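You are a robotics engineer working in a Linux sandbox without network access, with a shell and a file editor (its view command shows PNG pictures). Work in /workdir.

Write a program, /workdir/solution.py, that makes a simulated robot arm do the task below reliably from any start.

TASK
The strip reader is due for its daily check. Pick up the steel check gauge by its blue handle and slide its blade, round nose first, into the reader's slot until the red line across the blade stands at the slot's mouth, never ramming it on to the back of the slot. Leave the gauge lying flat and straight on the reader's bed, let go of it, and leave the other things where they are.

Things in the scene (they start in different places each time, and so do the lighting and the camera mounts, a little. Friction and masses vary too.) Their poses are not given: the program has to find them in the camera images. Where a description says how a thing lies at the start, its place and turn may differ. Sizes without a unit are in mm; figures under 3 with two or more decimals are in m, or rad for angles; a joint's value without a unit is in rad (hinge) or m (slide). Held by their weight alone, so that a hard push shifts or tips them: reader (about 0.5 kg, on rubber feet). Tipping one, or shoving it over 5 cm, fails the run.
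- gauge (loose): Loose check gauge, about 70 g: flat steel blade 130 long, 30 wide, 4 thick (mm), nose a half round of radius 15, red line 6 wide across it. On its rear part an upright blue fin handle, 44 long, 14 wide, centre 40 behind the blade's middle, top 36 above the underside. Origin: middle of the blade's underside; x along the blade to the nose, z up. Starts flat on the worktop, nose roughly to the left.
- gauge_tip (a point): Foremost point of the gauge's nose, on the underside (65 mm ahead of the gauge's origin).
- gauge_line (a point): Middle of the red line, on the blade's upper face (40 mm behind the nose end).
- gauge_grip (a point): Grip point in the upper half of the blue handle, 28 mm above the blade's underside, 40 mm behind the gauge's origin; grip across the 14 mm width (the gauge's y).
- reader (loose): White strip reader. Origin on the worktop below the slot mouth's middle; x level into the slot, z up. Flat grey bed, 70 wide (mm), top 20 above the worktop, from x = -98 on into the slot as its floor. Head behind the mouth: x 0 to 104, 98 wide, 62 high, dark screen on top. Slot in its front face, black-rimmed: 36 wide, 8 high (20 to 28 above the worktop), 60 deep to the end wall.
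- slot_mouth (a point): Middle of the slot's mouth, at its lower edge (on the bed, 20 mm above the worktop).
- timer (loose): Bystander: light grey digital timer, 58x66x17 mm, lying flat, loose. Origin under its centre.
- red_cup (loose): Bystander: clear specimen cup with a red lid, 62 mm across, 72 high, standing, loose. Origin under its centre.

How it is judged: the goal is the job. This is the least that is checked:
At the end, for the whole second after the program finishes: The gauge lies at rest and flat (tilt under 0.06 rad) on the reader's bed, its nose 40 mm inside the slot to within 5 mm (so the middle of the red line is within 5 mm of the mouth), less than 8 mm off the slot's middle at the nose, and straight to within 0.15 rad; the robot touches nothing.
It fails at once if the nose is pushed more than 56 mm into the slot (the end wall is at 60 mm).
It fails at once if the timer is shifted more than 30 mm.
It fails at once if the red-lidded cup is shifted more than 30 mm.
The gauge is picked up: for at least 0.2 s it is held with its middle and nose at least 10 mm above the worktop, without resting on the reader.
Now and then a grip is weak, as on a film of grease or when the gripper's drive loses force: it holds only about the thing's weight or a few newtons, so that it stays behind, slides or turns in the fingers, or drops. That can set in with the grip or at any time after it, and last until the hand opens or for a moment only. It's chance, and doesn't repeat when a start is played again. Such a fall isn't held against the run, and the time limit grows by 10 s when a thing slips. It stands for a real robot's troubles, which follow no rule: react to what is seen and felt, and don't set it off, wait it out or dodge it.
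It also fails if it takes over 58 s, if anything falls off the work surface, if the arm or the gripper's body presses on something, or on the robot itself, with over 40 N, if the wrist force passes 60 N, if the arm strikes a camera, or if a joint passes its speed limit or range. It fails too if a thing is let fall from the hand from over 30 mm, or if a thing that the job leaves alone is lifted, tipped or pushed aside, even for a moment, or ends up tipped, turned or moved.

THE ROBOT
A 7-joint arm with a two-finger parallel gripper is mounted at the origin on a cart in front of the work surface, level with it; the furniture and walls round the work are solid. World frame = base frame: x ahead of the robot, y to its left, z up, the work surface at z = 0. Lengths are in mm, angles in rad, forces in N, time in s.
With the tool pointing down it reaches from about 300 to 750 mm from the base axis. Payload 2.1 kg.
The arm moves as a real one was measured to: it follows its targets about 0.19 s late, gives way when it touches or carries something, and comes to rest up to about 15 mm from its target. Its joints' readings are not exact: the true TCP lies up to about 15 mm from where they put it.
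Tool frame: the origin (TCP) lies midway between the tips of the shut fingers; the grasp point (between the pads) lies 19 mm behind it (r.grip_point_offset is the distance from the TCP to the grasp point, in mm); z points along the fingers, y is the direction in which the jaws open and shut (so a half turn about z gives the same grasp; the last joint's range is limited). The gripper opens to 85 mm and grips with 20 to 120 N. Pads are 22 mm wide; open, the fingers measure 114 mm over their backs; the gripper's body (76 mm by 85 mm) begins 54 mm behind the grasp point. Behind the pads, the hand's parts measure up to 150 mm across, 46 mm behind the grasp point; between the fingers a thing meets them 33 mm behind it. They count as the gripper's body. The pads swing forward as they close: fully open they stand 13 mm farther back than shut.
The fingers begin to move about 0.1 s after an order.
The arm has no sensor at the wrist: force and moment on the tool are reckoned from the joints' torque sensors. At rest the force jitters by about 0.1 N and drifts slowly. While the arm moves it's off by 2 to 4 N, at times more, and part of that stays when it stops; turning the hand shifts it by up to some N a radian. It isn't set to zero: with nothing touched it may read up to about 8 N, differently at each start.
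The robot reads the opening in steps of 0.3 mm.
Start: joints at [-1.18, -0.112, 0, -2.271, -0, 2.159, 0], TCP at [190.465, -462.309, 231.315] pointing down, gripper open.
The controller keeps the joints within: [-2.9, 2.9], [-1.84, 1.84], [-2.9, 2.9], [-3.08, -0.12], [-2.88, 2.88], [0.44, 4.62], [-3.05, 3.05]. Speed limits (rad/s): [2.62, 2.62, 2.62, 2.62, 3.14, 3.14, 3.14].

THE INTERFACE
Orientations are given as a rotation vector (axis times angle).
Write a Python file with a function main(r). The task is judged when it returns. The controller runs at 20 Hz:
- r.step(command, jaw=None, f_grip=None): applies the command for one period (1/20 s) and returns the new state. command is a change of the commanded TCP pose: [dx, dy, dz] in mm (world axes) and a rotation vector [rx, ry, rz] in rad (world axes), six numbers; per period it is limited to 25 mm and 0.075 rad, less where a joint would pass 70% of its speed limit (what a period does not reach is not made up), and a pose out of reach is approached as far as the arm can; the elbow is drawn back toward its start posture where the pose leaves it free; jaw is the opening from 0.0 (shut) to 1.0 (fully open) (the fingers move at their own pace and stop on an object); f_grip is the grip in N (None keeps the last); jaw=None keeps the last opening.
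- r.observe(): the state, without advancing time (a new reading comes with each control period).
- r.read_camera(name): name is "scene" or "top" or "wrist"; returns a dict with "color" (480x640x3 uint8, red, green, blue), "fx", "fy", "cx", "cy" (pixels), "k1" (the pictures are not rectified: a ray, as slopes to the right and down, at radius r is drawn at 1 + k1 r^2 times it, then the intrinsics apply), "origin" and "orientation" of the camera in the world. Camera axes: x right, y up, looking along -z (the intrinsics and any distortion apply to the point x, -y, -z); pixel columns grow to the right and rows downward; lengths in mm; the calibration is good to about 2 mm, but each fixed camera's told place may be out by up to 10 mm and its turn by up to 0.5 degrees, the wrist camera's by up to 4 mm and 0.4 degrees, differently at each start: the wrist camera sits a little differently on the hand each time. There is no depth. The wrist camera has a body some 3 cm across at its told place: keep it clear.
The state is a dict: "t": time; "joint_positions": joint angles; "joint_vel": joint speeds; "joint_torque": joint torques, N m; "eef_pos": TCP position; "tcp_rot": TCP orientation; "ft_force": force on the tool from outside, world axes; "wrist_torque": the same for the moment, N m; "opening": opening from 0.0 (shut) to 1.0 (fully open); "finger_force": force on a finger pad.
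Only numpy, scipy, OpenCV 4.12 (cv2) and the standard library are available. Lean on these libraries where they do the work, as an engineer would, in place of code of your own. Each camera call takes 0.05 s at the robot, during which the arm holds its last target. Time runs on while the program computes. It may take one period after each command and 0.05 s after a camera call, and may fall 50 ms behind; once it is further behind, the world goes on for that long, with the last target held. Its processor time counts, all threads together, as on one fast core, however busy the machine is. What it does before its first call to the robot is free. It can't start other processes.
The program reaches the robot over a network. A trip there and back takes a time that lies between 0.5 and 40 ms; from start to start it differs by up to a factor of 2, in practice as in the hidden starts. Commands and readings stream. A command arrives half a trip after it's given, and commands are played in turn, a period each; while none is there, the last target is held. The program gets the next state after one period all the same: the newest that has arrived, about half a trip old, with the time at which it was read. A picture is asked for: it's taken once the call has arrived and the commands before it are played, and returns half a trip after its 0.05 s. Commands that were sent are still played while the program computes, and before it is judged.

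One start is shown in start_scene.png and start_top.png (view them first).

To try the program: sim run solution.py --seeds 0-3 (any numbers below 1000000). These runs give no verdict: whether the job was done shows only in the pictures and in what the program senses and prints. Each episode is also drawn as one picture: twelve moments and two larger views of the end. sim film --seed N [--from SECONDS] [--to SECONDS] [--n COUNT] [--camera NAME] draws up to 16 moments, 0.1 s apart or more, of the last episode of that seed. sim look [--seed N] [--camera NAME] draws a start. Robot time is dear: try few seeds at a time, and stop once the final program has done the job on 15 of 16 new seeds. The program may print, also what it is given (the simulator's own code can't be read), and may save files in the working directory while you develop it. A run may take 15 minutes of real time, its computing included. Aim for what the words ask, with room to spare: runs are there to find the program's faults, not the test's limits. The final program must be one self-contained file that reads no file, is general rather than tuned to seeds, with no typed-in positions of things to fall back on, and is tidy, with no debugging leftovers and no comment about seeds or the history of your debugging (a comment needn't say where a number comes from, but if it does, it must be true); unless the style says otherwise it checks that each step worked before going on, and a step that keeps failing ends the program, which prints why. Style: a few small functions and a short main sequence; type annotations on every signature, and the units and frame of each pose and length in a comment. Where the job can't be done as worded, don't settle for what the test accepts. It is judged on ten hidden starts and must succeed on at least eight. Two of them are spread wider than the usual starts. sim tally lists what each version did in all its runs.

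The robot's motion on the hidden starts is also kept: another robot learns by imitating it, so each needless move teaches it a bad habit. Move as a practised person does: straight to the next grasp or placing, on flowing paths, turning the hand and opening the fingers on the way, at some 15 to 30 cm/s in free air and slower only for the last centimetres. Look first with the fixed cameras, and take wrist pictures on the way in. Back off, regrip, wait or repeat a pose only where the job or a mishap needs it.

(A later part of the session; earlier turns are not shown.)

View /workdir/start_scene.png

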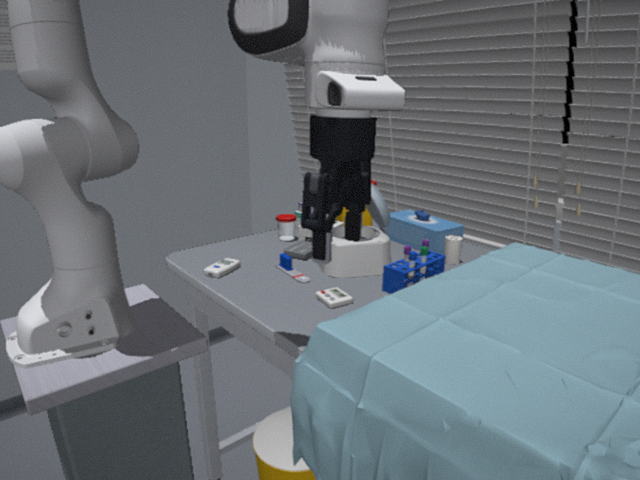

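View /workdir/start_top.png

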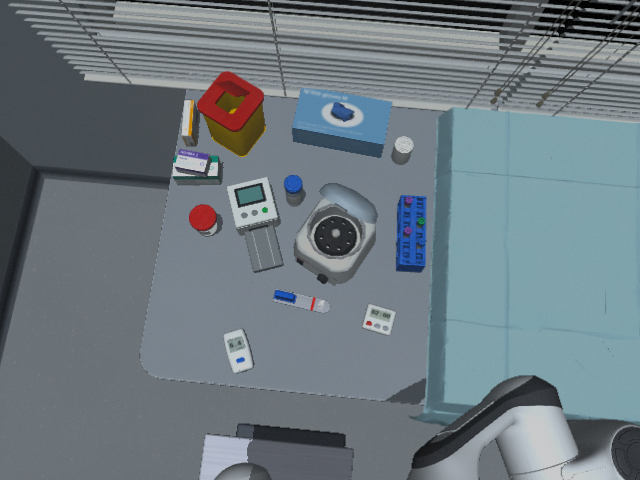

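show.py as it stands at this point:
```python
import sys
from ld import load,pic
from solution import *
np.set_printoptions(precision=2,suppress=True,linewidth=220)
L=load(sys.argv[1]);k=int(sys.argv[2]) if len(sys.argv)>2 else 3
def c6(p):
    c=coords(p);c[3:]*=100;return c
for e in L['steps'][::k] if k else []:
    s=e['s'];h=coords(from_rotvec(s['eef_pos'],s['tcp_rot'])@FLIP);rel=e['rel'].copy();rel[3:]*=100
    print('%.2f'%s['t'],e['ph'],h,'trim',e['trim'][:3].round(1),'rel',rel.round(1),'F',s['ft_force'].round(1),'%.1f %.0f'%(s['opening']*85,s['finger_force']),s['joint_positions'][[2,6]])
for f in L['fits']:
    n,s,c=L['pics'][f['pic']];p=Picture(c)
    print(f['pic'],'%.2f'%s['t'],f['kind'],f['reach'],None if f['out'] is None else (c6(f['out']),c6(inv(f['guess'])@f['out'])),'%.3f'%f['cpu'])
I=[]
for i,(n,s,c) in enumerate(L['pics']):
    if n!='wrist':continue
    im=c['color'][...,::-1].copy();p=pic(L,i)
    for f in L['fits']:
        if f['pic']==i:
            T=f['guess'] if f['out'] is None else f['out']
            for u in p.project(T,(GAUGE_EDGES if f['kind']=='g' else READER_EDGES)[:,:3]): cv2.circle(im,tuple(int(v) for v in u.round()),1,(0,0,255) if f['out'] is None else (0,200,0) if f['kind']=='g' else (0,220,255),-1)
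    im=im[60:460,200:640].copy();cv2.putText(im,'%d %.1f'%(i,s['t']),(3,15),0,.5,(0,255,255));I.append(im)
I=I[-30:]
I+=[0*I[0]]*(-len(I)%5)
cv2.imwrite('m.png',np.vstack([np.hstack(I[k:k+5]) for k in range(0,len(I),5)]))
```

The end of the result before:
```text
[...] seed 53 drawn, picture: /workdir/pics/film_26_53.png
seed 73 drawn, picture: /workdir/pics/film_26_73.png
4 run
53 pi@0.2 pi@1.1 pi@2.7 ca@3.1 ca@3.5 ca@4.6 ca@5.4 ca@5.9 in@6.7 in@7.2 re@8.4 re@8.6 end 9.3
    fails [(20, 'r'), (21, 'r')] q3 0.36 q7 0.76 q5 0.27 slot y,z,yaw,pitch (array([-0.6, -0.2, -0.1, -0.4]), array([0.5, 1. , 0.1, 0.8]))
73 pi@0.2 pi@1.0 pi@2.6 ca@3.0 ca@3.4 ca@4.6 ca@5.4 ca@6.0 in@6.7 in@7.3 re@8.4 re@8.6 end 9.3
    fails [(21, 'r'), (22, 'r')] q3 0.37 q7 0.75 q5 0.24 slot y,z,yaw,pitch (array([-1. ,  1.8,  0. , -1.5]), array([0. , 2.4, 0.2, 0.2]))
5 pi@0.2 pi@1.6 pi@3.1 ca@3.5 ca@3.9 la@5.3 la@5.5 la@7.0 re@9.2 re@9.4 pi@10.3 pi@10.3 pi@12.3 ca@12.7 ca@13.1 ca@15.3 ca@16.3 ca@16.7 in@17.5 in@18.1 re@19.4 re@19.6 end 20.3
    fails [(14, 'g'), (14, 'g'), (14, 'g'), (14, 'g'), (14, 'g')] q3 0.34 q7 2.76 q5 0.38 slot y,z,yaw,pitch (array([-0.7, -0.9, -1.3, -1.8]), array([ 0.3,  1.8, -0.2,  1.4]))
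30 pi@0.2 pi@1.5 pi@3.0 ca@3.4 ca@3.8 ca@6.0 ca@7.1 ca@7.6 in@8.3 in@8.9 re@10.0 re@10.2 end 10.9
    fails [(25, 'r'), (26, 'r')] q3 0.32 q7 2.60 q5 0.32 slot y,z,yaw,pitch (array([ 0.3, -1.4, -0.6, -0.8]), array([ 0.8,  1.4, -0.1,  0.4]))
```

```bash
cd /workdir && python3 show.py 5 2 2>/dev/null | awk '$1>4.0 && $1<12.6' | grep "^[0-9.]* (" | cut -c1-200; python3 show.py 73 0 | grep -E "^(1[2-9]|2[0-9]) " | cut -c1-200;  python3 show.py 73 2 | awk '$1>4.4' | grep "^[0-9.]* (" | cut -c1-200
```

View /workdir/pics/film_26_5.png

```text
4.13 ('carry', 605) [ 472.44 -257.58  103.73   -3.11   -0.01    0.02] trim [0.  0.6 1.9] rel [-252.7 -453.4   51.4  307.1    0.7    1.2] F [ 3.9 -6.4 -0.5] 12.8 60 [0.18 2.68]
4.23 ('carry', 605) [ 473.42 -243.06  116.32   -3.04   -0.03    0.02] trim [-0.8  1.6  1.5] rel [-250.6 -449.1   71.2  311.1   -0.9    1.2] F [ 3.2 -6.5 -0.2] 12.8 60 [0.19 2.65]
4.40 ('carry', 605) [ 473.94 -209.89  120.6    -2.86   -0.11    0.  ] trim [-1.3  1.1  1.1] rel [-248.7 -439.6   81.7 -308.5   -3.9    0. ] F [ 5.5 -4.   0. ] 12.8 60 [0.21 2.57]
4.50 ('carry', 605) [ 476.8  -195.2   121.58   -2.78   -0.14    0.01] trim [-1.3 -1.8  1.1] rel [-242.  -427.6   91.9 -291.1  -11.    -0.9] F [ 5.1 -3.3 -0.7] 12.8 60 [0.22 2.54]
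4.60 ('carry', 605) [ 479.83 -183.4   121.97   -2.66   -0.16    0.01] trim [-1.5 -4.   1. ] rel [-235.2 -425.6   95.2 -281.3  -13.4   -0.7] F [ 4.6 -5.3 -0.9] 12.8 60 [0.23 2.49]
4.76 ('carry', 605) [ 485.18 -163.72  121.73   -2.48   -0.19    0.01] trim [-2.1 -5.2  0.6] rel [-219.9 -426.6   98.2 -261.6  -16.3   -0.8] F [ 5.  -3.  -1.8] 12.8 60 [0.25 2.4 ]
4.86 ('carry', 605) [ 487.79 -150.26  120.44   -2.37   -0.21    0.  ] trim [-3.1 -5.9  0.4] rel [-209.9 -422.9   99.1 -251.8  -17.6   -1.1] F [ 4.6 -3.2 -1.5] 12.8 60 [0.26 2.34]
5.03 ('carry', 605) [ 489.62 -124.73  117.16   -2.16   -0.23   -0.02] trim [-4.1 -6.3  0.7] rel [-199.2 -418.5   97.8 -239.9  -18.3   -2.3] F [ 4.5  0.3 -1.7] 12.8 60 [0.28 2.22]
5.12 ('carry', 605) [ 490.19 -111.92  117.06   -2.06   -0.23   -0.02] trim [-4.8 -7.4  1.8] rel [-179.9 -408.3   96.7 -219.9  -19.5   -3.7] F [ 3.6 -1.3 -2.2] 13.7 11 [0.29 2.16]
5.22 ('carry', 605) [493.47 -99.62 118.4   -1.94  -0.23  -0.01] trim [-5.4 -8.   2.9] rel [-167.6 -402.9   97.4 -209.5  -19.4   -3.5] F [ 2.8 -1.9 -0.4] 12.5 64 [0.29 2.09]
5.38 ('lay_down', 670) [495.48 -76.93 119.91  -1.75  -0.23  -0.  ] trim [-6.2 -8.   3.5] rel [-141.2 -388.5   82.3 -189.4   -6.2   -2.5] F [ 3.4 -0.7 -3. ] 12.5 64 [0.3  1.96]
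5.48 ('lay_down', 670) [493.37 -65.02 122.37  -1.64  -0.23  -0.01] trim [-6.6 -8.1  4.1] rel [-131.6 -377.8   83.4 -179.4   -6.3   -2.6] F [ 2.4 -2.  -4.6] 12.5 64 [0.31 1.88]
5.58 ('lay_down', 671) [493.18 -60.48 131.19  -1.54  -0.24  -0.02] trim [-6.3 -7.9  4.6] rel [-120.6 -371.2   88.8 -167.9   -6.4   -3.5] F [ 2.  -0.6 -5.1] 12.5 64 [0.31 1.79]
5.68 ('lay_down', 671) [495.91 -62.55 146.85  -1.51  -0.23  -0.  ] trim [-6.3 -7.   4.8] rel [-111.6 -370.9  101.5 -161.1   -6.5   -3. ] F [ 2.1  0.5 -3.5] 12.5 65 [0.3  1.72]
5.78 ('lay_down', 671) [495.77 -71.99 164.12  -1.53  -0.21   0.02] trim [-7.1 -5.6  4.5] rel [-108.5 -376.5  116.9 -160.6   -4.7   -0.9] F [ 2.1  0.2 -1.1] 12.5 65 [0.27 1.66]
5.88 ('lay_down', 671) [489.34 -86.68 176.86  -1.6   -0.17   0.02] trim [-7.8 -3.5  3.9] rel [-117.1 -388.   129.2 -164.8   -1.5    0.1] F [ 1.6  0.5 -0.4] 12.5 64 [0.23 1.63]
5.98 ('lay_down', 671) [ 483.64 -100.84  183.84   -1.69   -0.13    0.03] trim [-7.4 -1.1  3.5] rel [-133.5 -400.4  135.1 -173.     2.2    0.4] F [ 2.1  0.6 -0.7] 12.5 64 [0.19 1.63]
6.08 ('lay_down', 671) [ 481.26 -113.57  186.82   -1.78   -0.08    0.03] trim [-6.4  0.9  3.4] rel [-147.1 -410.1  135.  -182.1    6.8    0.7] F [ 3.3 -0.6 -2. ] 12.5 64 [0.16 1.64]
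6.18 ('lay_down', 671) [ 478.83 -127.61  188.75   -1.9    -0.04    0.03] trim [-5.2  2.4  3.3] rel [-160.  -418.7  132.8 -192.5   11.2    1. ] F [ 1.7 -1.8 -1.3] 12.5 64 [0.13 1.68]
6.28 ('lay_down', 671) [ 476.54 -141.35  189.74   -2.02   -0.02    0.03] trim [-3.9  3.9  2.8] rel [-174.7 -426.7  131.5 -204.9   14.     1. ] F [ 2.4 -1.8 -1.8] 12.5 64 [0.11 1.75]
6.38 ('lay_down', 671) [ 474.95 -153.05  189.37   -2.15    0.      0.03] trim [-2.6  5.2  2. ] rel [-188.3 -431.9  129.8 -217.7   15.9    0.9] F [ 3.2 -1.5 -0.8] 12.5 64 [0.1  1.84]
6.48 ('lay_down', 671) [ 473.61 -164.04  188.28   -2.28    0.01    0.02] trim [-1.3  6.   1.3] rel [-200.4 -434.5  127.7 -230.5   17.2    0.6] F [ 4.4 -0.8 -0.9] 12.5 64 [0.08 1.93]
6.58 ('lay_down', 671) [ 472.53 -176.12  187.46   -2.4     0.02    0.02] trim [-0.1  6.2  0.9] rel [-211.3 -436.4  126.  -243.2   17.8    0.2] F [ 3.2 -2.5 -1.1] 12.5 65 [0.07 2.03]
6.68 ('lay_down', 671) [ 471.62 -189.37  187.24   -2.53    0.02    0.02] trim [0.9 6.1 0.7] rel [-220.9 -438.8  125.2 -255.9   18.     0. ] F [ 4.7 -3.1 -1. ] 12.5 65 [0.05 2.13]
6.78 ('lay_down', 671) [ 470.69 -203.17  187.37   -2.66    0.03    0.02] trim [1.6 5.8 0.6] rel [-229.1 -441.2  125.  -268.7   18.2   -0. ] F [ 4.4 -3.  -1.3] 12.5 65 [0.04 2.24]
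6.88 ('lay_down', 671) [ 469.59 -217.06  187.49   -2.79    0.03    0.01] trim [2.1 5.5 0.6] rel [-236.  -443.1  124.8 -281.5   18.4   -0. ] F [ 3.2 -3.  -1.4] 12.5 65 [0.03 2.34]
7.05 ('lay_down', 683) [ 468.01 -237.88  187.18   -2.97    0.03    0.01] trim [2.4 5.1 0.5] rel [-241.4 -444.5  124.6 -294.1   18.8   -0.1] F [ 3.1 -4.2 -1.8] 12.5 65 [0.01 2.48]
7.15 ('lay_down', 683) [ 467.08 -244.5   185.99   -3.03    0.03    0.01] trim [2.5 5.  0.5] rel [-246.1 -447.2  123.7 -309.4   18.9   -0.2] F [ 3.2 -5.  -1.2] 12.5 65 [0.   2.53]
7.25 ('lay_down', 683) [ 464.83 -246.02  182.15   -3.08    0.     -0.  ] trim [2.7 4.  0.4] rel [-248.8 -444.7  122.8  313.2   17.3   -1.1] F [ 3.1 -4.9 -0.5] 12.5 65 [0.   2.59]
7.35 ('lay_down', 683) [ 463.48 -248.98  176.23   -3.11   -0.04   -0.01] trim [3.3 2.1 0.4] rel [-252.4 -441.6  121.5  308.8   13.6   -1.7] F [ 3.  -4.7 -1.1] 12.5 65 [0.   2.64]
7.45 ('lay_down', 683) [ 465.53 -252.98  168.21   -3.13   -0.07   -0.  ] trim [4.1 0.3 0.1] rel [-253.5 -442.9  118.5  306.3    9.8   -1.4] F [ 3. -5. -1.] 12.5 65 [0.   2.67]
7.55 ('lay_down', 683) [ 468.33 -255.46  157.82   -3.14   -0.1    -0.  ] trim [ 4.2 -0.9 -0.2] rel [-251.6 -445.2  112.   305.2    7.    -1.1] F [ 4.5 -4.1 -1.1] 12.5 65 [0.   2.69]
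7.65 ('lay_down', 683) [ 469.41 -256.44  146.5     3.14   -0.12   -0.  ] trim [ 3.9 -1.6 -0.2] rel [-250.5 -446.3  103.2  304.7    4.6   -1. ] F [ 4.8 -4.7 -1.8] 12.5 65 [0.   2.71]
7.75 ('lay_down', 683) [ 469.1  -256.68  136.34    3.14   -0.14    0.  ] trim [ 3.3 -2.2  0.4] rel [-250.8 -446.6   94.3  304.5    2.6   -0.9] F [ 4.3 -5.  -1.5] 12.5 65 [0.   2.72]
7.85 ('lay_down', 683) [ 467.9  -256.56  128.36    3.14   -0.15   -0.  ] trim [ 2.9 -2.7  1.2] rel [-252.1 -446.3   86.9  304.5    1.    -0.9] F [ 4.4 -5.3 -2.6] 12.5 65 [0.   2.73]
7.95 ('lay_down', 683) [ 466.16 -256.41  122.01    3.14   -0.16   -0.  ] trim [ 2.8 -3.3  1.8] rel [-254.  -445.9   81.2  304.4   -0.3   -1. ] F [ 3.9 -4.3 -1.6] 12.5 65 [0.   2.73]
8.05 ('lay_down', 683) [ 466.48 -257.22  116.07    3.14   -0.16    0.  ] trim [ 3.1 -4.   1.9] rel [-255.3 -445.8   76.1  304.4   -1.1   -1. ] F [ 4.4 -4.4 -1.1] 12.5 65 [0.   2.73]
8.15 ('lay_down', 683) [ 468.45 -258.74  109.17    3.14   -0.16    0.  ] trim [ 3.1 -4.4  1.5] rel [-254.  -447.3   69.5  304.4   -0.8   -0.7] F [ 4.2 -3.4 -0.2] 12.5 65 [0.   2.74]
8.25 ('lay_down', 683) [ 469.4  -259.79  100.59    3.14   -0.16    0.01] trim [ 2.7 -4.4  0.8] rel [-252.5 -448.8   61.4  304.4   -0.5   -0.4] F [ 4.3 -3.8 -0.4] 12.5 65 [-0.    2.74]
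8.35 ('lay_down', 683) [ 469.18 -260.14   90.84    3.14   -0.16    0.01] trim [ 2.2 -4.3  0.2] rel [-252.5 -449.4   52.1  304.4   -0.5   -0.3] F [ 5.1 -4.3 -0.5] 12.5 65 [-0.    2.74]
8.45 ('lay_down', 683) [ 468.7  -260.09   81.09    3.14   -0.16    0.01] trim [ 1.7 -4.1 -0.2] rel [-253.1 -449.4   42.1  304.4   -0.4   -0.2] F [ 5.3 -4.1 -1.1] 12.5 65 [-0.    2.74]
8.55 ('lay_down', 683) [ 468.3  -259.84   72.11    3.14   -0.16    0.01] trim [ 1.3 -3.9 -0.2] rel [-253.7 -449.1   32.6  304.5   -0.3   -0. ] F [ 5.6 -3.9 -0.7] 12.5 65 [-0.01  2.75]
8.65 ('lay_down', 683) [ 468.05 -259.64   63.84    3.14   -0.16    0.01] trim [ 1.1 -3.8 -0.2] rel [-254.1 -448.8   24.   304.5   -0.2    0. ] F [ 5.8 -4.1 -0.5] 12.5 65 [-0.01  2.75]
8.75 ('lay_down', 683) [ 467.88 -259.57   55.77    3.14   -0.15    0.01] trim [ 0.8 -3.8 -0.3] rel [-254.4 -448.6   15.7  304.6   -0.1    0.1] F [ 5.  -4.4 -0.5] 12.5 65 [-0.01  2.75]
8.85 ('lay_down', 683) [ 467.62 -259.54   47.48    3.14   -0.15    0.01] trim [ 0.7 -3.7 -0.4] rel [-254.7 -448.5    7.4  304.6    0.1    0.2] F [ 4.4 -5.1  0.1] 12.5 65 [-0.01  2.75]
8.95 ('lay_down', 683) [ 467.24 -259.43   39.2     3.14   -0.15    0.01] trim [ 0.6 -3.7 -0.6] rel [-255.1 -448.4   -1.   304.6    0.2    0.3] F [ 4.2 -4.9 -1.2] 12.5 65 [-0.01  2.75]
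9.05 ('lay_down', 683) [ 466.87 -259.26   32.3     3.14   -0.15    0.01] trim [ 0.5 -3.6 -0.7] rel [-255.7 -448.1   -8.8  304.6    0.1    0.2] F [ 4.4 -4.5 -1. ] 12.5 65 [-0.01  2.75]
9.15 ('lay_down', 683) [ 466.65 -259.13   27.86    3.14   -0.15    0.01] trim [ 0.6 -3.7 -0.7] rel [-256.1 -447.8  -14.4  304.6    0.1    0.2] F [ 5.  -3.8 -0.3] 12.5 65 [-0.01  2.76]
9.25 ('release', 638) [ 466.72 -259.18   25.95    3.14   -0.15    0.01] trim [ 0.7 -3.7 -0.7] rel [-256.2 -447.8  -16.3  304.6    0.     0.2] F [ 5.3 -3.9 -0.1] 12.5 65 [-0.02  2.76]
9.35 ('release', 638) [ 466.75 -259.25   25.76    3.14   -0.15    0.01] trim [ 0.8 -3.8 -0.8] rel [-256.2 -447.8  -16.3  304.6    0.     0.2] F [ 5.5 -4.2  1.4] 24.7 0 [-0.02  2.76]
9.45 ('release', 640) [ 466.75 -259.27   25.77    3.14   -0.15    0.01] trim [ 0.9 -3.8 -0.9] rel [-256.2 -447.8  -16.3  304.6    0.     0.2] F [ 5.  -4.1  0.8] 39.3 0 [-0.02  2.76]
9.55 ('release', 640) [ 466.89 -259.38   26.09    3.14   -0.15    0.01] trim [ 0.9 -3.7 -0.8] rel [-256.2 -447.8  -16.3  304.6    0.     0.2] F [ 4.8 -3.9  0.3] 49.9 0 [-0.02  2.76]
9.65 ('release', 640) [ 468.64 -260.26   29.51    3.14   -0.15    0.02] trim [ 0.8 -3.6 -0. ] rel [-256.2 -447.8  -16.3  304.6    0.     0.2] F [ 5.2 -3.5 -0.9] 49.9 0 [-0.02  2.76]
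9.75 ('release', 640) [ 470.66 -261.46   39.29    3.14   -0.14    0.02] trim [-0.  -3.2  1.2] rel [-256.2 -447.8  -16.3  304.6    0.     0.2] F [ 5.4 -4.1 -2.1] 49.9 0 [-0.02  2.76]
9.85 ('release', 640) [ 469.9  -261.71   55.72    3.13   -0.15    0.02] trim [-1.2 -2.5  2.6] rel [-256.2 -447.8  -16.3  304.6    0.     0.2] F [ 4.9 -4.  -1.6] 49.9 0 [-0.02  2.76]
9.95 ('release', 640) [ 469.22 -261.94   75.97    3.13   -0.15    0.02] trim [-2.3 -1.7  3.5] rel [-256.2 -447.8  -16.3  304.6    0.     0.2] F [ 5.7 -4.7 -2.2] 49.9 0 [-0.02  2.76]
10.05 ('release', 640) [ 468.98 -262.1    94.7     3.13   -0.14    0.03] trim [-3.2 -0.8  3.6] rel [-256.2 -447.8  -16.3  304.6    0.     0.2] F [ 5.6 -4.6 -1.3] 49.9 0 [-0.02  2.76]
10.15 ('release', 640) [ 468.03 -261.82  107.22    3.13   -0.14    0.03] trim [-4.1  0.1  3. ] rel [-256.2 -447.8  -16.3  304.6    0.     0.2] F [ 6.  -4.5 -2. ] 49.9 0 [-0.02  2.76]
10.31 ('pick', 571) [ 466.33 -261.22  113.19    3.13   -0.15    0.03] trim [-4.6  0.9  2.4] rel [-256.4 -448.5  -20.9  304.7   -0.7   -0.3] F [ 5.7 -4.7 -2.4] 49.9 0 [-0.02  2.75]
10.41 ('pick', 571) [ 466.51 -260.33  113.06    3.13   -0.15    0.02] trim [-4.9  1.6  2.2] rel [-256.4 -448.5  -20.9  304.7   -0.7   -0.3] F [ 5.9 -4.7 -2.4] 38.1 0 [-0.02  2.75]
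10.57 ('pick', 571) [ 469.61 -259.28  110.92    3.14   -0.1     0.01] trim [-5.5  1.8  2.4] rel [-255.9 -448.6  -20.6  304.7    0.    -0.1] F [ 5.1 -3.9 -1.6] 34.1 0 [-0.02  2.72]
10.68 ('pick', 571) [ 470.43 -260.76  106.52    3.14   -0.06    0.02] trim [-6.4  1.9  2.5] rel [-255.9 -448.6  -20.6  304.7    0.    -0.1] F [ 5.2 -4.   0.9] 34.1 0 [-0.02  2.7 ]
10.83 ('pick', 571) [ 464.38 -260.33   89.44    3.14   -0.02    0.01] trim [-6.8  2.2  2.9] rel [-255.8 -448.4  -20.2  304.6   -0.1   -0.2] F [ 3.8 -3.9  1.5] 34.1 0 [-0.02  2.67]
10.93 ('pick', 571) [ 461.83 -258.85   77.12    3.14   -0.01    0.01] trim [-5.6  2.1  3.1] rel [-255.8 -448.4  -20.2  304.6   -0.1   -0.2] F [ 3.3 -4.6  1.4] 34.1 0 [-0.02  2.66]
11.10 ('pick', 571) [ 463.13 -257.9    52.27    3.14    0.01    0.01] trim [-4.2  1.7  2.7] rel [-255.6 -448.3  -19.7  304.7   -0.1   -0. ] F [ 4.8 -4.4 -0.3] 34.1 0 [-0.02  2.64]
11.20 ('pick', 571) [ 462.25 -257.38   39.06    3.14    0.      0.01] trim [-2.8  1.   2.1] rel [-255.6 -448.3  -19.7  304.7   -0.1   -0. ] F [ 4.9 -4.7 -0.8] 34.1 0 [-0.02  2.64]
11.37 ('pick', 571) [ 461.46 -257.     26.71    3.14    0.      0.01] trim [-1.1  0.3  1.6] rel [-255.6 -448.2  -19.6  304.8    0.2   -0. ] F [ 5.  -4.5 -1.6] 34.1 0 [-0.02  2.64]
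11.47 ('pick', 571) [ 462.86 -257.5    26.3     3.14    0.01    0.01] trim [ 0.6 -0.5  1.2] rel [-255.6 -448.2  -19.6  304.8    0.2   -0. ] F [ 4.  -3.8 -0.6] 34.1 0 [-0.02  2.64]
11.63 ('pick', 571) [ 468.04 -259.86   29.75    3.14    0.02    0.01] trim [ 1.6 -0.9  0.8] rel [-255.8 -448.1  -19.6  304.8    0.1    0.2] F [ 4.2 -3.3 -0.9] 34.1 0 [-0.01  2.64]
11.73 ('pick', 571) [ 468.61 -260.18   30.1     3.14    0.02    0.01] trim [ 1.7 -0.9  0.6] rel [-255.8 -448.1  -19.6  304.8    0.1    0.2] F [ 3.8 -3.8 -0.7] 34.1 0 [-0.01  2.64]
11.90 ('pick', 571) [ 467.92 -259.61   28.54    3.14    0.01    0.01] trim [ 1.8 -0.8  0.5] rel [-255.7 -448.   -19.9  304.7    0.6   -0. ] F [ 3.6 -4.1 -0.7] 34.1 0 [-0.01  2.64]
12.00 ('pick', 571) [ 468.42 -259.57   27.23    3.14    0.02    0.01] trim [ 2.  -0.9  0.1] rel [-255.7 -448.   -19.9  304.7    0.6   -0. ] F [ 3.9 -4.   0. ] 34.1 0 [-0.01  2.63]
12.17 ('pick', 571) [ 468.82 -259.9    23.84    3.14    0.02    0.01] trim [ 2.  -1.  -0.7] rel [-255.9 -448.2  -20.5  304.9    0.7   -0.1] F [ 4.1 -4.3 -0.3] 34.1 0 [-0.01  2.63]
12.27 ('pick', 571) [ 468.48 -259.89   22.      3.14    0.02    0.01] trim [ 2.  -0.9 -1.5] rel [-255.9 -448.2  -20.5  304.9    0.7   -0.1] F [ 4.2 -4.2 -0. ] 34.1 0 [-0.01  2.63]
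12.37 ('pick', 574) [ 468.61 -259.95   20.93    3.14    0.02    0.01] trim [ 2.1 -0.9 -2. ] rel [-255.9 -448.2  -20.5  304.9    0.7   -0.1] F [ 3.7 -4.3 -0.3] 34.1 0 [-0.01  2.63]
12.47 ('pick', 574) [ 468.95 -260.08   20.56    3.14    0.02    0.01] trim [ 2.1 -0.9 -2.3] rel [-255.9 -448.2  -20.5  304.9    0.7   -0.1] F [ 4.  -4.2 -0.5] 21.9 0 [-0.01  2.63]
12.57 ('pick', 574) [ 469.5  -260.39   21.02    3.14    0.02    0.01] trim [ 2.1 -0.9 -2.5] rel [-255.9 -448.2  -20.5  304.9    0.7   -0.1] F [ 3.5 -4.5 -0.1] 12.8 60 [-0.    2.63]
12 4.19 g 16 (array([ 471.86, -168.83,  106.9 ,   16.15,  -17.06,    0.83]), array([ 0.04,  0.03,  0.72,  0.03, -1.15,  0.  ])) 0.004
13 4.51 g 16 (array([495.57, -90.86, 108.81,  25.44, -17.77,   1.06]), array([-0.04, -0.04, -0.33, -0.01,  0.54, -0.  ])) 0.012
14 4.67 g 16 (array([508.05, -46.14, 111.57,  30.1 , -17.41,   0.41]), array([-0.04, -0.04, -0.37, -0.01,  0.65, -0.  ])) 0.012
15 4.83 g 16 (array([520.66, -11.47, 113.94,  34.31, -17.6 ,  -0.27]), array([ 0.01,  0.04, -0.05, -0.01, -0.02, -0.  ])) 0.016
16 5.00 g 16 (array([533.51,  18.2 , 112.86,  37.85, -17.97,  -0.18]), array([ 0.01, -0.01,  0.11,  0.01, -0.25, -0.  ])) 0.012
17 5.17 g 16 (array([546.3 ,  47.79, 111.01,  41.03, -18.7 ,  -0.02]), array([ 0.02,  0.02,  0.34,  0.02, -0.54, -0.  ])) 0.008
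18 5.33 g 16 (array([554.46,  62.51, 109.98,  42.48, -19.4 ,   0.21]), array([ 0.03, -0.  ,  0.25,  0.02, -0.46, -0.  ])) 0.008
18 5.33 r 40 (array([546.57, 141.28,   0.2 ,  43.58,  -0.48,  -0.89]), array([-1.53, -6.27, -0.1 , -0.42, -0.48, -0.89])) 0.012
19 5.65 g 16 (array([564.31,  67.7 , 108.4 ,  43.34, -19.35,  -0.81]), array([ 0.02, -0.  ,  0.15,  0.01, -0.3 , -0.  ])) 0.012
19 5.65 r 5 (array([546.38, 141.28,   0.57,  43.61,  -0.49,  -0.92]), array([-0.17,  0.08,  0.37,  0.02, -0.02, -0.03])) 0.012
20 6.01 g 16 (array([527.34,  96.95,  95.8 ,  43.62,  -6.52,   0.83]), array([ 0.03,  0.03,  0.18,  0.01, -0.34, -0.  ])) 0.012
20 6.01 r 11 (array([546.47, 141.08,   1.  ,  43.68,  -0.49,  -0.91]), array([ 0.  , -0.23,  0.42,  0.07,  0.01,  0.  ])) 0.012
21 6.33 g 16 (array([485.45, 104.91,  88.  ,  43.66,  -0.77,  -0.73]), array([ 0.01, -0.02, -0.06,  0.01,  0.12, -0.  ])) 0.009
21 6.33 r 10 None 0.000
22 6.64 g 16 (array([469.85, 100.95,  51.11,  43.38,   1.46,  -1.72]), array([-0.06, -0.01, -0.76, -0.03,  1.23, -0.  ])) 0.012
22 6.64 r 15 None 0.004
23 6.96 g 16 (array([468.91, 103.01,  25.45,  43.4 ,   1.48,  -0.97]), array([-0.02,  0.02,  0.11,  0.  , -0.05, -0.  ])) 0.008
24 7.33 g 16 (array([479.39, 109.28,  23.04,  43.66,   0.32,  -1.15]), array([ 0.08, -0.  ,  0.03,  0.01, -0.18,  0.  ])) 0.007
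25 7.63 g 16 (array([489.25, 113.88,  22.78,  43.75,  -0.44,  -1.25]), array([-0.04,  0.  ,  0.  ,  0.  ,  0.04, -0.  ])) 0.012
26 7.95 g 16 (array([506.37, 122.09,  22.14,  43.84,  -1.97,  -1.18]), array([ 0.03, -0.02,  0.21,  0.02, -0.38, -0.  ])) 0.008
27 8.27 g 16 (array([520.26, 128.39,  22.3 ,  43.91,  -1.87,  -1.18]), array([ 0.08,  0.  ,  0.27,  0.02, -0.52, -0.  ])) 0.008
28 9.33 g 20 (array([526.14, 130.06,  20.65,  43.35,  -1.25,  -1.24]), array([ 2.61, -0.7 , -1.67, -0.61,  0.38,  0.  ])) 0.012
28 9.33 r 9 (array([547.23, 142.25,   0.8 ,  43.8 ,  -0.47,  -0.93]), array([ 1.18,  0.74, -0.2 ,  0.12,  0.01, -0.02])) 0.012
4.56 ('carry', 605) [472.62 -72.6  125.15   0.29  -0.18  -0.  ] trim [-8.7 -5.5  2.4] rel [ -85.2 -208.3   99.9  -18.8  -17.8    1.1] F [ 5.9  4.8 -0.5] 12.5 60 [ 0.3  -0.64]
4.72 ('carry', 607) [485.3  -35.49 128.58   0.33  -0.18  -0.01] trim [-7.2 -7.4  1.8] rel [ -54.1 -169.9  102.3  -14.1  -17.4    0.4] F [ 6.8  4.7 -1. ] 12.5 60 [ 0.34 -0.58]
4.88 ('carry', 607) [498.39  -6.64 128.77   0.37  -0.19  -0.01] trim [-5.4 -8.9  0.6] rel [ -27.5 -140.8  105.    -9.9  -17.6   -0.3] F [4.7 4.4 1.4] 12.5 60 [ 0.36 -0.53]
5.05 ('carry', 607) [512.47  23.44 126.71   0.4   -0.19  -0.01] trim [-3.4 -8.6 -0.6] rel [  -3.1 -117.2  104.3   -6.3  -18.    -0.2] F [ 5.4  3.3 -0.2] 12.5 60 [ 0.37 -0.48]
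5.22 ('carry', 607) [522.69  44.24 125.17   0.42  -0.19  -0.01] trim [-1.8 -8.2 -1.2] rel [ 21.3 -93.6 102.9  -3.1 -18.7  -0. ] F [ 5.6  3.6 -0.3] 12.5 60 [ 0.37 -0.44]
5.38 ('carry', 607) [529.3   49.57 124.63   0.43  -0.19  -0.01] trim [-0.4 -7.7 -1.5] rel [ 37.9 -76.7 101.5  -1.3 -18.9   1.1] F [ 4.1  4.6 -0.6] 12.5 60 [ 0.37 -0.43]
5.48 ('carry', 609) [532.74  50.48 124.45   0.43  -0.19  -0.01] trim [ 0.6 -6.2 -1.7] rel [ 45.  -75.8 101.1  -0.6 -19.    0.7] F [ 4.2  4.3 -1. ] 12.5 60 [ 0.37 -0.42]
5.58 ('carry', 609) [535.04  52.11 123.65   0.43  -0.19  -0.01] trim [ 1.2 -4.6 -1.9] rel [ 48.2 -76.4 100.7  -0.5 -19.    0.3] F [ 4.8  3.9 -1. ] 12.5 61 [ 0.36 -0.4 ]
5.75 ('carry', 609) [526.34  63.42 119.74   0.43  -0.14  -0.01] trim [ 1.8 -3.7 -1.5] rel [ 47.1 -67.1  92.8  -0.4 -15.4   0.4] F [ 6.5  3.8 -0.8] 12.5 61 [ 0.35 -0.34]
5.85 ('carry', 609) [514.71  72.8  117.07   0.43  -0.1   -0.  ] trim [ 2.5 -4.  -0.6] rel [ 43.5 -55.4  87.5  -0.2 -11.9   0.9] F [ 5.   4.2 -0.7] 12.5 61 [ 0.34 -0.3 ]
5.95 ('carry', 610) [500.51  81.76 115.65   0.43  -0.06   0.  ] trim [ 2.8 -4.9  0.8] rel [ 35.1 -41.2  81.   -0.1  -7.7   1.6] F [ 6.7  4.6 -1.2] 12.5 61 [ 0.34 -0.28]
6.11 ('carry', 610) [478.34  91.11 116.34   0.44  -0.03  -0.  ] trim [ 1.6 -6.   2.3] rel [ 18.7 -20.7  76.9   0.   -3.7   1.5] F [6.  4.6 0.2] 12.5 61 [ 0.34 -0.24]
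6.21 ('carry', 610) [466.01  92.16 114.01   0.43  -0.01  -0.01] trim [-1.  -6.9  3.2] rel [  8.7 -12.9  76.2   0.1  -2.6   0.8] F [7.  5.2 0.9] 12.5 61 [ 0.34 -0.23]
6.38 ('carry', 610) [446.57  88.91  97.44   0.43   0.02  -0.02] trim [-3.3 -7.   3.7] rel [-4.  -8.1 68.5 -0.  -0.5  0.2] F [4.8 4.3 0.8] 12.5 61 [ 0.33 -0.2 ]
6.47 ('carry', 610) [442.02  87.53  86.35   0.43   0.02  -0.02] trim [-3.2 -6.1  4. ] rel [-20.7  -4.4  48.1  -0.2   1.9  -0.3] F [ 4.   4.5 -0.2] 12.5 61 [ 0.32 -0.18]
6.58 ('carry', 610) [443.18  87.76  74.36   0.43   0.01  -0.02] trim [-2.5 -4.9  3.1] rel [-21.6  -4.6  37.6  -0.2   1.1  -0.8] F [3.3 4.2 0.6] 12.5 61 [ 0.3  -0.17]
6.74 ('insert', 627) [440.41  88.3   55.26   0.43   0.02  -0.01] trim [-1.7 -3.8  1.9] rel [-22.8  -3.5  15.5  -0.4   2.5  -0.3] F [ 4.4  3.9 -0.2] 12.5 61 [ 0.28 -0.15]
6.84 ('insert', 627) [440.93  89.13  49.2    0.43   0.02  -0.01] trim [-0.3 -2.8  1.3] rel [-24.4  -2.1   6.5  -0.3   3.    0.1] F [4.4 3.9 0.5] 12.5 61 [ 0.27 -0.14]
7.01 ('insert', 627) [446.49  92.04  46.22   0.43   0.01  -0.02] trim [ 0.8 -1.9  0.8] rel [-21.6  -2.1   3.7  -0.3   2.   -0. ] F [ 4.7  3.1 -0.1] 12.5 61 [ 0.26 -0.13]
7.11 ('insert', 627) [449.45  94.37  45.79   0.43   0.    -0.02] trim [ 1.3 -1.3  0.3] rel [-15.2  -1.2   2.4  -0.2   1.4  -0.3] F [ 4.3  3.5 -0.8] 12.5 61 [ 0.25 -0.13]
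7.21 ('insert', 627) [451.76  95.73  45.2    0.43   0.    -0.02] trim [ 1.7 -0.9 -0.2] rel [-11.9  -0.4   2.1  -0.1   1.2  -0.2] F [4.  3.3 0.3] 12.5 61 [ 0.24 -0.13]
7.38 ('insert', 628) [455.65  96.66  44.84   0.43  -0.    -0.02] trim [ 2.2 -0.5 -0.8] rel [-9.3 -0.6  1.9 -0.   0.8 -0.2] F [3.7 3.4 0.6] 12.5 61 [ 0.23 -0.13]
7.47 ('insert', 628) [458.27  97.89  44.87   0.43  -0.    -0.02] trim [ 2.4 -0.1 -1.6] rel [-5.4 -1.2  2.   0.   0.5 -0.3] F [ 3.5  2.6 -0.2] 12.5 61 [ 0.22 -0.13]
7.58 ('insert', 628) [462.57 100.46  44.63   0.43  -0.01  -0.02] trim [ 2.5  0.2 -2.3] rel [-1.4 -1.   2.2  0.   0.2 -0.4] F [ 4.2  2.7 -0.6] 12.5 61 [ 0.22 -0.13]
7.73 ('insert', 628) [471.23 105.2   43.87   0.44  -0.01  -0.02] trim [ 2.2  0.2 -3. ] rel [ 8.2 -0.1  1.9  0.1 -0.4 -0.3] F [4.6 3.2 1.6] 12.5 61 [ 0.21 -0.12]
7.83 ('insert', 628) [476.8  107.64  43.7    0.44  -0.02  -0.02] trim [ 1.7 -0.  -3.4] rel [14.2 -0.   1.8  0.1 -0.8 -0.3] F [3.7 3.8 0.3] 12.5 61 [ 0.2  -0.12]
8.00 ('insert', 628) [485.29 111.25  43.76   0.44  -0.02  -0.02] trim [ 1.1 -0.2 -3.7] rel [20.2 -0.3  2.3  0.1 -1.5 -0.3] F [3.2 3.  2. ] 12.5 61 [ 0.19 -0.12]
8.10 ('insert', 628) [489.59 113.34  43.89   0.44  -0.01  -0.02] trim [ 0.4 -0.3 -4. ] rel [29.1 -0.5  2.   0.2 -1.2 -0.3] F [3.  3.4 1.9] 12.5 61 [ 0.18 -0.12]
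8.20 ('insert', 628) [493.54 115.14  44.08   0.44  -0.01  -0.02] trim [-0.2 -0.4 -4.4] rel [33.6 -0.4  1.9  0.2 -1.  -0.2] F [3.4 2.8 2.3] 12.5 61 [ 0.18 -0.11]
8.37 ('release', 638) [498.06 116.84  44.29   0.44  -0.01  -0.02] trim [-0.7 -0.5 -4.8] rel [39.4 -0.7  2.1  0.3 -1.1 -0.3] F [3.9 3.2 3.6] 12.5 61 [ 0.17 -0.11]
8.47 ('release', 638) [499.11 117.09  44.27   0.44  -0.01  -0.02] trim [-1.3 -0.5 -5.2] rel [39.4 -0.7  2.1  0.3 -1.1 -0.3] F [4.7 3.4 1.2] 17.4 0 [ 0.17 -0.11]
8.57 ('release', 640) [498.29 116.74  42.5    0.44  -0.    -0.02] trim [-1.8 -0.4 -5.4] rel [39.4 -0.7  2.1  0.3 -1.1 -0.3] F [5.  3.8 0.9] 32.0 0 [ 0.16 -0.11]
8.67 ('release', 640) [497.51 116.25  40.97   0.44  -0.    -0.02] trim [-2.  -0.2 -5.1] rel [39.4 -0.7  2.1  0.3 -1.1 -0.3] F [4.8 4.1 0.7] 46.9 0 [ 0.15 -0.11]
8.77 ('release', 640) [498.22 116.16  41.69   0.44  -0.    -0.02] trim [-2.2 -0.1 -4.3] rel [39.4 -0.7  2.1  0.3 -1.1 -0.3] F [4.7 4.  0.4] 49.9 0 [ 0.15 -0.11]
8.87 ('release', 640) [498.91 116.19  46.81   0.43   0.    -0.02] trim [-2.7  0.  -2.7] rel [39.4 -0.7  2.1  0.3 -1.1 -0.3] F [ 5.5  3.9 -1.4] 49.9 0 [ 0.15 -0.11]
8.97 ('release', 640) [499.77 116.1   59.55   0.43   0.    -0.02] trim [-3.4  0.1 -0.6] rel [39.4 -0.7  2.1  0.3 -1.1 -0.3] F [ 4.   3.8 -0.8] 49.9 0 [ 0.15 -0.11]
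9.07 ('release', 640) [501.2  116.33  78.1    0.42  -0.    -0.02] trim [-4.4  0.1  1.3] rel [39.4 -0.7  2.1  0.3 -1.1 -0.3] F [ 5.3  3.9 -0.6] 49.9 0 [ 0.15 -0.12]
9.17 ('release', 640) [501.81 116.73  96.08   0.43  -0.01  -0.02] trim [-5.8  0.   2.4] rel [39.4 -0.7  2.1  0.3 -1.1 -0.3] F [5.9 3.6 0.6] 49.9 0 [ 0.15 -0.13]
9.27 ('release', 640) [501.5  117.08 108.27   0.43  -0.01  -0.03] trim [-7.2 -0.2  2.5] rel [39.4 -0.7  2.1  0.3 -1.1 -0.3] F [5.8 4.2 0. ] 49.9 0 [ 0.15 -0.14]
```

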